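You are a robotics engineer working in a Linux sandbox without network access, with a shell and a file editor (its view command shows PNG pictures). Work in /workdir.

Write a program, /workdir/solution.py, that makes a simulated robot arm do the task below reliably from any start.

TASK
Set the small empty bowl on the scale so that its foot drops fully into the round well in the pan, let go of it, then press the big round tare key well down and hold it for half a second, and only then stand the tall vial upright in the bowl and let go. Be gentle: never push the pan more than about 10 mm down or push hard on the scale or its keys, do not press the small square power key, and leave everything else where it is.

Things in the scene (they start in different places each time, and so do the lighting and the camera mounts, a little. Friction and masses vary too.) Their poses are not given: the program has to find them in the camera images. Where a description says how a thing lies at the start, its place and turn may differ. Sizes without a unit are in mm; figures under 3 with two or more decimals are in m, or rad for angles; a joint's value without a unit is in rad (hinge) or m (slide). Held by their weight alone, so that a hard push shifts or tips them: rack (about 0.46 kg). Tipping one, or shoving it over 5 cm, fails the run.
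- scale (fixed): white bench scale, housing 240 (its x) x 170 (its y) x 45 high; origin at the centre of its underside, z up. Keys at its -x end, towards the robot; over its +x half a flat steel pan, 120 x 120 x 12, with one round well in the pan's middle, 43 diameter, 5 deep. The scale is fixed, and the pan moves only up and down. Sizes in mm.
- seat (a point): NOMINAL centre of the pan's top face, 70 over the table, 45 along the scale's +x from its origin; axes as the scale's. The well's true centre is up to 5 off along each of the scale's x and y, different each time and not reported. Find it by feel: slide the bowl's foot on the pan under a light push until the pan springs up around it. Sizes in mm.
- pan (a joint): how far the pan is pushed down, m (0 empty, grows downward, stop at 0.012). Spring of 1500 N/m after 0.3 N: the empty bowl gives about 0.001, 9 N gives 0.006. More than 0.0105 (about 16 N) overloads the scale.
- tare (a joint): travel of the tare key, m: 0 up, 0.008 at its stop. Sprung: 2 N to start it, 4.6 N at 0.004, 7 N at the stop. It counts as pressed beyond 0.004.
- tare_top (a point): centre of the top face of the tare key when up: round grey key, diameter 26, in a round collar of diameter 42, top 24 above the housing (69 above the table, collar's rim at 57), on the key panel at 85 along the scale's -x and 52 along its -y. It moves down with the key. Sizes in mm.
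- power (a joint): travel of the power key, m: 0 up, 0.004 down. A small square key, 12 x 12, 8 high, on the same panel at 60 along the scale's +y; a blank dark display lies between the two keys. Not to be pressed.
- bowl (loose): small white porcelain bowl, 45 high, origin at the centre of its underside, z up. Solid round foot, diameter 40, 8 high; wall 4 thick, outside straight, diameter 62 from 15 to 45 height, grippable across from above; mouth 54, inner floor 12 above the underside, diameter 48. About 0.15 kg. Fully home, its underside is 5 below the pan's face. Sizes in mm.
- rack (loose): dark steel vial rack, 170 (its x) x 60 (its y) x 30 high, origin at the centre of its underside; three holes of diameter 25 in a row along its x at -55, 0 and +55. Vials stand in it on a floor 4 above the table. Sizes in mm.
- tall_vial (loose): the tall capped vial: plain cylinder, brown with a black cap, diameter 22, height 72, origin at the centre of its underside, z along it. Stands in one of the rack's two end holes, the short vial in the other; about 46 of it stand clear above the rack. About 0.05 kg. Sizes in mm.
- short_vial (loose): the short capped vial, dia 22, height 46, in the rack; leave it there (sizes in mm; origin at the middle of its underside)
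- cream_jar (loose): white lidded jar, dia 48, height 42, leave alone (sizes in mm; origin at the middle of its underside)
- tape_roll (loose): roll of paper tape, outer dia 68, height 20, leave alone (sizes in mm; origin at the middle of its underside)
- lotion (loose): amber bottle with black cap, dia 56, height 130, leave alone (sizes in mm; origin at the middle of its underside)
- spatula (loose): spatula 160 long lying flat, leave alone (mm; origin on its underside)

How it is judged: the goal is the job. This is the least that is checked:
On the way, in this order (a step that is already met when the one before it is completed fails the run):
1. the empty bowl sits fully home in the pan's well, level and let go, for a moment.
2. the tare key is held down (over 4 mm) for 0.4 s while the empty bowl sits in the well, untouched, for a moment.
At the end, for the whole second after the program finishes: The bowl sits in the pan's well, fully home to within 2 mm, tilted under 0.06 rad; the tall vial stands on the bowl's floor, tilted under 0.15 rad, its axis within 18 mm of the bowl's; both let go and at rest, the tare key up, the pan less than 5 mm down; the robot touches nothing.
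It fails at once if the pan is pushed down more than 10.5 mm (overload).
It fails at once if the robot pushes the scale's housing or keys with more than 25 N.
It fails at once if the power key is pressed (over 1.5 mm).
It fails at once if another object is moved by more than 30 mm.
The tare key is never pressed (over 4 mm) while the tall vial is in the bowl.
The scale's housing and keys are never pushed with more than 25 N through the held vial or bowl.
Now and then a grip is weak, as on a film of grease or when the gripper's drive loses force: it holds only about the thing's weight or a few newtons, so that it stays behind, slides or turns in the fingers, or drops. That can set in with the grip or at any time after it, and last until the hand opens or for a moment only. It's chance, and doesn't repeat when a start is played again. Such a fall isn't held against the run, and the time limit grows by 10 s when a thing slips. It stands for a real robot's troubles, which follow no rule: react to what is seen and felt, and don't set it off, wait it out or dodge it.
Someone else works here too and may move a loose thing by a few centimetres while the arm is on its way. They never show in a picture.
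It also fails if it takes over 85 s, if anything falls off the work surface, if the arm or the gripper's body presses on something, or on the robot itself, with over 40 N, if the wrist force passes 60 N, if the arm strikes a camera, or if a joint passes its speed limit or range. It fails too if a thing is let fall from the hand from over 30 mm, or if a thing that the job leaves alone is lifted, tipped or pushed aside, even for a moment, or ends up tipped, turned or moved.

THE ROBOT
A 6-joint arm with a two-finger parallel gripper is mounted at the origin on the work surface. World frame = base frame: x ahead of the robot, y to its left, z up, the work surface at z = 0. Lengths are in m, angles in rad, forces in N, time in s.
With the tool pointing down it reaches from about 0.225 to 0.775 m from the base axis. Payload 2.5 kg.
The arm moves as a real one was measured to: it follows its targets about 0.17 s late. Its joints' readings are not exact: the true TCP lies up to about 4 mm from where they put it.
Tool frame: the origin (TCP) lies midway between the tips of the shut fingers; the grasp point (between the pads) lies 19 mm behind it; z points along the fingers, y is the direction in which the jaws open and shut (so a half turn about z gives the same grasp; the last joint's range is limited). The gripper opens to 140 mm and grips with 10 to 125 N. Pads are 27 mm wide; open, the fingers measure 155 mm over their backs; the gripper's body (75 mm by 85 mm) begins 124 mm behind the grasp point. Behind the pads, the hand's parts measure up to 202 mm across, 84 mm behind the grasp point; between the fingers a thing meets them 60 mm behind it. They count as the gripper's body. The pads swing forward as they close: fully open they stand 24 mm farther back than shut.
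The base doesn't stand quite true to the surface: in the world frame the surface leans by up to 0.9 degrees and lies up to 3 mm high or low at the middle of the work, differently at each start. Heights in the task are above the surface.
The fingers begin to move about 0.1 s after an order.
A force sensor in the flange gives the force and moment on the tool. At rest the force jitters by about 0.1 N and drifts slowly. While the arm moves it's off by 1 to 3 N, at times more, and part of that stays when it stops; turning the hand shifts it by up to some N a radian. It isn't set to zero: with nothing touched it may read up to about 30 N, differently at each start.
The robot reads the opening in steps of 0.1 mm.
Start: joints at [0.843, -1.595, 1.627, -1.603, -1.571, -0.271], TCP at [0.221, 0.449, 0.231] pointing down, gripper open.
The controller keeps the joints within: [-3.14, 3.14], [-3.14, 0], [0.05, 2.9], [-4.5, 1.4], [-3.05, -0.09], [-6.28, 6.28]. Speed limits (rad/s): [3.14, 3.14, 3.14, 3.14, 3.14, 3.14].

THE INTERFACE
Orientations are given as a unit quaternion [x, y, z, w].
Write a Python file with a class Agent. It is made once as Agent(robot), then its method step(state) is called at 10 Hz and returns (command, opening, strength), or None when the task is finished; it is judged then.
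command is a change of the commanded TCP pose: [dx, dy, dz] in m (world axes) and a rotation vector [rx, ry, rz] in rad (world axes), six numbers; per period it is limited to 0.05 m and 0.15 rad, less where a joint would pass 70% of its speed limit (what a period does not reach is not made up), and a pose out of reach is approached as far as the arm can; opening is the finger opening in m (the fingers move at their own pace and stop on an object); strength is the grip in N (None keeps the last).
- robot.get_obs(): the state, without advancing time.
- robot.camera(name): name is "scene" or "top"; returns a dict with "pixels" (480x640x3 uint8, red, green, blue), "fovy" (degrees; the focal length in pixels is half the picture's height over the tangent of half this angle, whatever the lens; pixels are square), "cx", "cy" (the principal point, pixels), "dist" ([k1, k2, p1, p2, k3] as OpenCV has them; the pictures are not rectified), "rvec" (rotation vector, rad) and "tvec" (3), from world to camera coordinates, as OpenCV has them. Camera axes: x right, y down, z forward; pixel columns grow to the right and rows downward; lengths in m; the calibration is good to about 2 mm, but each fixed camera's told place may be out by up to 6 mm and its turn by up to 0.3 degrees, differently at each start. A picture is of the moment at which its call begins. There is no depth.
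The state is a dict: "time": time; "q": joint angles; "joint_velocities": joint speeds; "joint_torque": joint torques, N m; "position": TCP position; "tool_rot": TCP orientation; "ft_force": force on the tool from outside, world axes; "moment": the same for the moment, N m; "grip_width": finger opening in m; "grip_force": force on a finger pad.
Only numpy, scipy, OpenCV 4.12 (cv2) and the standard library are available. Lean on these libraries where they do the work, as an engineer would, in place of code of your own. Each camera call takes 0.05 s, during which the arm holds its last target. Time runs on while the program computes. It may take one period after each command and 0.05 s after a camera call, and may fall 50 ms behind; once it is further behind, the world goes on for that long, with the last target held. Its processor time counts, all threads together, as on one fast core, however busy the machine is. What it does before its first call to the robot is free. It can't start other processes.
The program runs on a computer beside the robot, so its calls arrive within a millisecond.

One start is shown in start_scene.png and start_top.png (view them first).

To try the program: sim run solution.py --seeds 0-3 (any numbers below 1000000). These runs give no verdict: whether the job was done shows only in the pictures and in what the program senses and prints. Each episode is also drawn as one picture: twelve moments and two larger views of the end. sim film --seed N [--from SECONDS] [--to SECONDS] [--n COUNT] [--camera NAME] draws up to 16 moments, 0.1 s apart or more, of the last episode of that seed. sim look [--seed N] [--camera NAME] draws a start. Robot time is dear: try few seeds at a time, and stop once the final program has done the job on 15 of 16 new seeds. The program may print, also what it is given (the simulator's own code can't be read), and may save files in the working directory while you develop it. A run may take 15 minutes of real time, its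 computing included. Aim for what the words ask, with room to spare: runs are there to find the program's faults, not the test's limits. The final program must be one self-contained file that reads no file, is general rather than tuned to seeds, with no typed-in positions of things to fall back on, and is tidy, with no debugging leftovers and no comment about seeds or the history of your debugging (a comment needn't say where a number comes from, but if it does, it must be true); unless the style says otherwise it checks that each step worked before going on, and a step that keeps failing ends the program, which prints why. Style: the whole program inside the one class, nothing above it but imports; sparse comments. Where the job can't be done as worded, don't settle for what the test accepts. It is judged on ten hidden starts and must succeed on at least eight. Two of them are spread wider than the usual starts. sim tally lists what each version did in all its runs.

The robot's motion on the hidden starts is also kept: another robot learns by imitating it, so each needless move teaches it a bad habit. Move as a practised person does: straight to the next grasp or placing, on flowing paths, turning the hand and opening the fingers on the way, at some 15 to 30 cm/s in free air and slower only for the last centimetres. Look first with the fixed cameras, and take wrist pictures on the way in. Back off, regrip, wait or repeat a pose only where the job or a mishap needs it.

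View /workdir/start_scene.png

View /workdir/start_top.png

```bash
cd /workdir; ls -la; sim --help; nproc; python3 -c "import cv2,scipy,numpy;print(cv2.__version__,scipy.__version__,numpy.__version__)"
```

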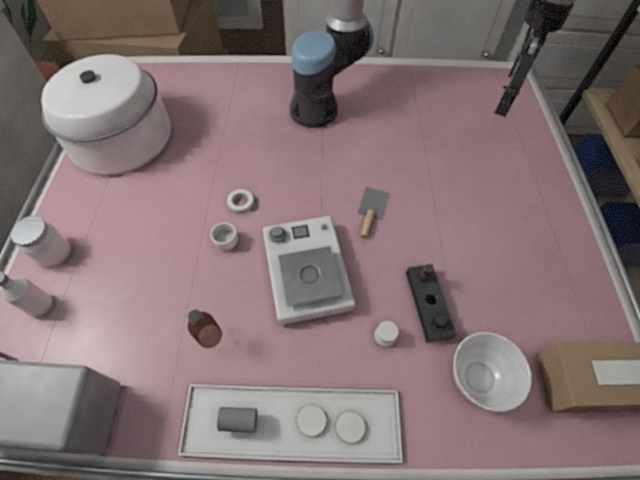

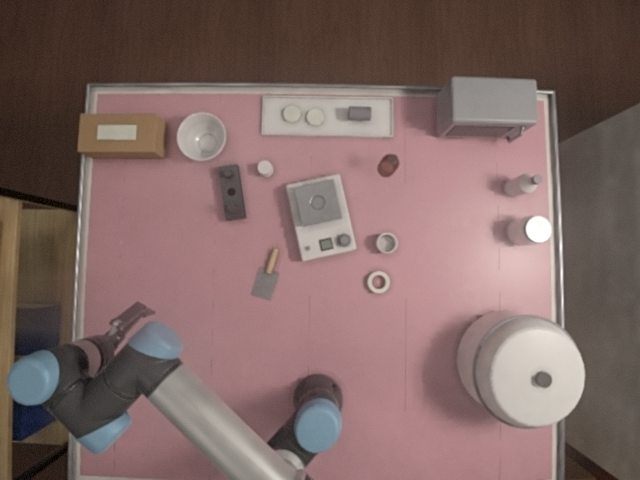

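```text
total 776
drwxr-xr-x  3 agent agent   4096 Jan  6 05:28 .
drwxr-xr-x 23 root  root    4096 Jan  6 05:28 ..
drwxr-xr-x  2 agent agent   4096 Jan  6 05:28 pics
-rw-r--r--  1 agent agent 412195 Jan  1  1970 start_scene.png
-rw-r--r--  1 agent agent 368401 Jan  1  1970 start_top.png
usage: sim [-h] {run,look,film,tally} ...

positional arguments:
  {run,look,film,tally}

options:
  -h, --help            show this help message and exit
4
4.12.0 1.16.1 2.3.5
```

```bash
cd /workdir; for c in run look film tally; do sim $c --help; done; ls pics; sim look --seed 1; sim look --seed 2 --camera top; ls pics
```

```text
usage: sim run [-h] [--seeds SEEDS] [--film] program

positional arguments:
  program

options:
  -h, --help     show this help message and exit
  --seeds SEEDS
  --film
usage: sim look [-h] [--seed SEED] [--camera CAMERA]

options:
  -h, --help       show this help message and exit
  --seed SEED
  --camera CAMERA
usage: sim film [-h] [--seed SEED] [--from START] [--to STOP] [--n N]
                [--camera CAMERA]

options:
  -h, --help       show this help message and exit
  --seed SEED
  --from START
  --to STOP
  --n N
  --camera CAMERA
usage: sim tally [-h] [program]

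positional arguments:
  program

options:
  -h, --help  show this help message and exit
picture: /workdir/pics/look_1.png
picture: /workdir/pics/look_2.png
look_1.png
look_2.png
```

```bash
cd /workdir; mkdir -p data; cat > grab.py <<'E'
import numpy as np, pickle, os, glob
class Agent:
    def __init__(s, robot): s.r=robot
    def step(s, st):
        d={n:[s.r.camera(n) for _ in range(2)] for n in ("scene","top")}
        d['state']=st
        k=int(abs(d['top'][0]['tvec'][0])*1e9)%1000000
        pickle.dump(d,open(f'/workdir/data/g{k}.pkl','wb'))
        print(k, st)
        for n in ("scene","top"): print({a:b for a,b in d[n][0].items() if a!='pixels'})
        return None
E
time sim run grab.py --seeds 0-3; ls data pics
```

View /workdir/pics/look_1.png

```text
seed 0: ran (1.5 s)
  peaks (forces smoothed over 0.04 s; joint_speed as a share of its limit): {'wrist_N': 0.02, 'joint_speed': 0.0}
  printed:
    82762 {'time': 0.0, 'q': array([ 0.8427  , -1.5945  ,  1.6272  , -1.6035  , -1.5708  , -0.271308]), 'joint_velocities': array([ 0.00049546, -0.00013905, -0.00077583, -0.00033547, -0.00052155,
           -0.00015683]), 'joint_torque': array([-7.67652508e-03, -2.29116166e+01, -2.36847293e+01, -2.66950853e+00,
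           -2.77121720e-02,  1.59956388e-02]), 'position': array([0.2205372 , 0.44874469, 0.23119886]), 'tool_rot': array([8.48842740e-01, 5.28645441e-01, 2.27975830e-06, 1.24455614e-06]), 'ft_force': array([ 3.23529288,  5.62669748, -9.38698347]), 'moment': array([ 0.13238523, -0.17775521, -0.05963009]), 'grip_force': 0.0, 'grip_width': 0.14003000000000002}
    {'fovy': 63.33507543349522, 'cx': 312.57727374073164, 'cy': 235.22552541707913, 'dist': array([-0.06147859,  0.        ,  0.        ,  0.        ,  0.        ]), 'rvec': array([ 1.87258624,  1.97407892, -0.51920658]), 'tvec': array([ 0.00975812, -0.39870396,  1.2168086 ])}
    {'fovy': 63.41958398251637, 'cx': 319.3521603234989, 'cy': 232.61278277289293, 'dist': array([-0.05417564,  0.        ,  0.        ,  0.        ,  0.        ]), 'rvec': array([ 2.15775581, -2.17436129,  0.1045056 ]), 'tvec': array([0.00308276, 0.51915522, 1.16131681])}
seed 1: ran (1.5 s)
  peaks (forces smoothed over 0.04 s; joint_speed as a share of its limit): {'wrist_N': 0.02, 'joint_speed': 0.0}
  printed:
    479080 {'time': 0.0, 'q': array([ 0.8427  , -1.5945  ,  1.6272  , -1.6035  , -1.5708  , -0.271296]), 'joint_velocities': array([-2.57025652e-04,  1.24525527e-04, -7.41069935e-04, -6.25783216e-05,
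            7.48435444e-04,  7.89621370e-04]), 'joint_torque': array([-3.12317139e-01, -2.23193584e+01, -2.37039202e+01, -2.69211686e+00,
            1.07230894e-02,  3.72420452e-02]), 'position': array([0.2205372 , 0.44874469, 0.23119886]), 'tool_rot': array([8.48845912e-01, 5.28640348e-01, 2.27976576e-06, 1.24454246e-06]), 'ft_force': array([ 0.67448199, -5.78585158, -2.43194005]), 'moment': array([-0.04717237,  0.03226081, -0.06930342]), 'grip_force': 0.0, 'grip_width': 0.14003000000000002}
    {'fovy': 63.33507543349522, 'cx': 312.57727374073164, 'cy': 235.22552541707913, 'dist': array([-0.06147859,  0.        ,  0.        ,  0.        ,  0.        ]), 'rvec': array([ 1.91705171,  1.8843302 , -0.5362066 ]), 'tvec': array([-0.03398274, -0.39475052,  1.19534832])}
    {'fovy': 63.41958398251637, 'cx': 319.3521603234989, 'cy': 232.61278277289293, 'dist': array([-0.05417564,  0.        ,  0.        ,  0.        ,  0.        ]), 'rvec': array([ 2.14783954, -2.19167401,  0.10724251]), 'tvec': array([0.02447908, 0.5150545 , 1.18266439])}
seed 2: ran (1.5 s)
  peaks (forces smoothed over 0.04 s; joint_speed as a share of its limit): {'wrist_N': 0.03, 'joint_speed': 0.0}
  printed:
    947127 {'time': 0.0, 'q': array([ 0.8427  , -1.5945  ,  1.6272  , -1.6035  , -1.5708  , -0.271296]), 'joint_velocities': array([-0.00026319, -0.00035783,  0.00039889,  0.00045367,  0.00063004,
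           -0.00046847]), 'joint_torque': array([ 6.74797364e-02, -2.31480910e+01, -2.36770364e+01, -2.66351897e+00,
           -2.26981373e-02, -2.88051425e-02]), 'position': array([0.2205372 , 0.44874469, 0.23119886]), 'tool_rot': array([8.48845912e-01, 5.28640348e-01, 2.27976576e-06, 1.24454246e-06]), 'ft_force': array([-0.24718302, -1.8580106 , -8.16789626]), 'moment': array([ 0.08079631,  0.10582557, -0.02478658]), 'grip_force': 0.0, 'grip_width': 0.14003000000000002}
    {'fovy': 63.33507543349522, 'cx': 312.57727374073164, 'cy': 235.22552541707913, 'dist': array([-0.06147859,  0.        ,  0.        ,  0.        ,  0.        ]), 'rvec': array([ 1.86304974,  1.98803733, -0.5436807 ]), 'tvec': array([ 0.03292708, -0.41328811,  1.21391065])}
    {'fovy': 63.41958398251637, 'cx': 319.3521603234989, 'cy': 232.61278277289293, 'dist': array([-0.05417564,  0.        ,  0.        ,  0.        ,  0.        ]), 'rvec': array([ 2.1885105 , -2.15510603,  0.13613049]), 'tvec': array([-0.00794713,  0.52114354,  1.18123818])}
seed 3: ran (1.5 s)
  peaks (forces smoothed over 0.04 s; joint_speed as a share of its limit): {'wrist_N': 0.02, 'joint_speed': 0.0}
  printed:
    42738 {'time': 0.0, 'q': array([ 0.8427  , -1.5945  ,  1.6272  , -1.6035  , -1.5708  , -0.271296]), 'joint_velocities': array([-0.00030461,  0.00034732, -0.00056829,  0.00111431, -0.00019177,
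           -0.00025982]), 'joint_torque': array([ 3.94455691e-01, -2.33620493e+01, -2.36756297e+01, -2.61173514e+00,
            2.13846292e-02, -5.73966638e-03]), 'position': array([0.2205372 , 0.44874469, 0.23119886]), 'tool_rot': array([8.48845912e-01, 5.28640348e-01, 2.27976576e-06, 1.24454246e-06]), 'ft_force': array([2.78405881, 0.27309826, 0.81528253]), 'moment': array([-0.00084232, -0.03829453, -0.00923023]), 'grip_force': 0.0, 'grip_width': 0.14003000000000002}
    {'fovy': 63.33507543349522, 'cx': 312.57727374073164, 'cy': 235.22552541707913, 'dist': array([-0.06147859,  0.        ,  0.        ,  0.        ,  0.        ]), 'rvec': array([ 1.89558462,  1.96961079, -0.5254739 ]), 'tvec': array([ 0.01857924, -0.41817284,  1.20694018])}
    {'fovy': 63.41958398251637, 'cx': 319.3521603234989, 'cy': 232.61278277289293, 'dist': array([-0.05417564,  0.        ,  0.        ,  0.        ,  0.        ]), 'rvec': array([ 2.19257379, -2.14281074,  0.08554373]), 'tvec': array([0.01404274, 0.49787989, 1.18799101])}
4 run
data:
g42738.pkl
g479080.pkl
g82762.pkl
g947127.pkl

pics:
look_1.png
look_2.png

real	0m3.950s
user	0m0.020s
sys	0m0.008s
```

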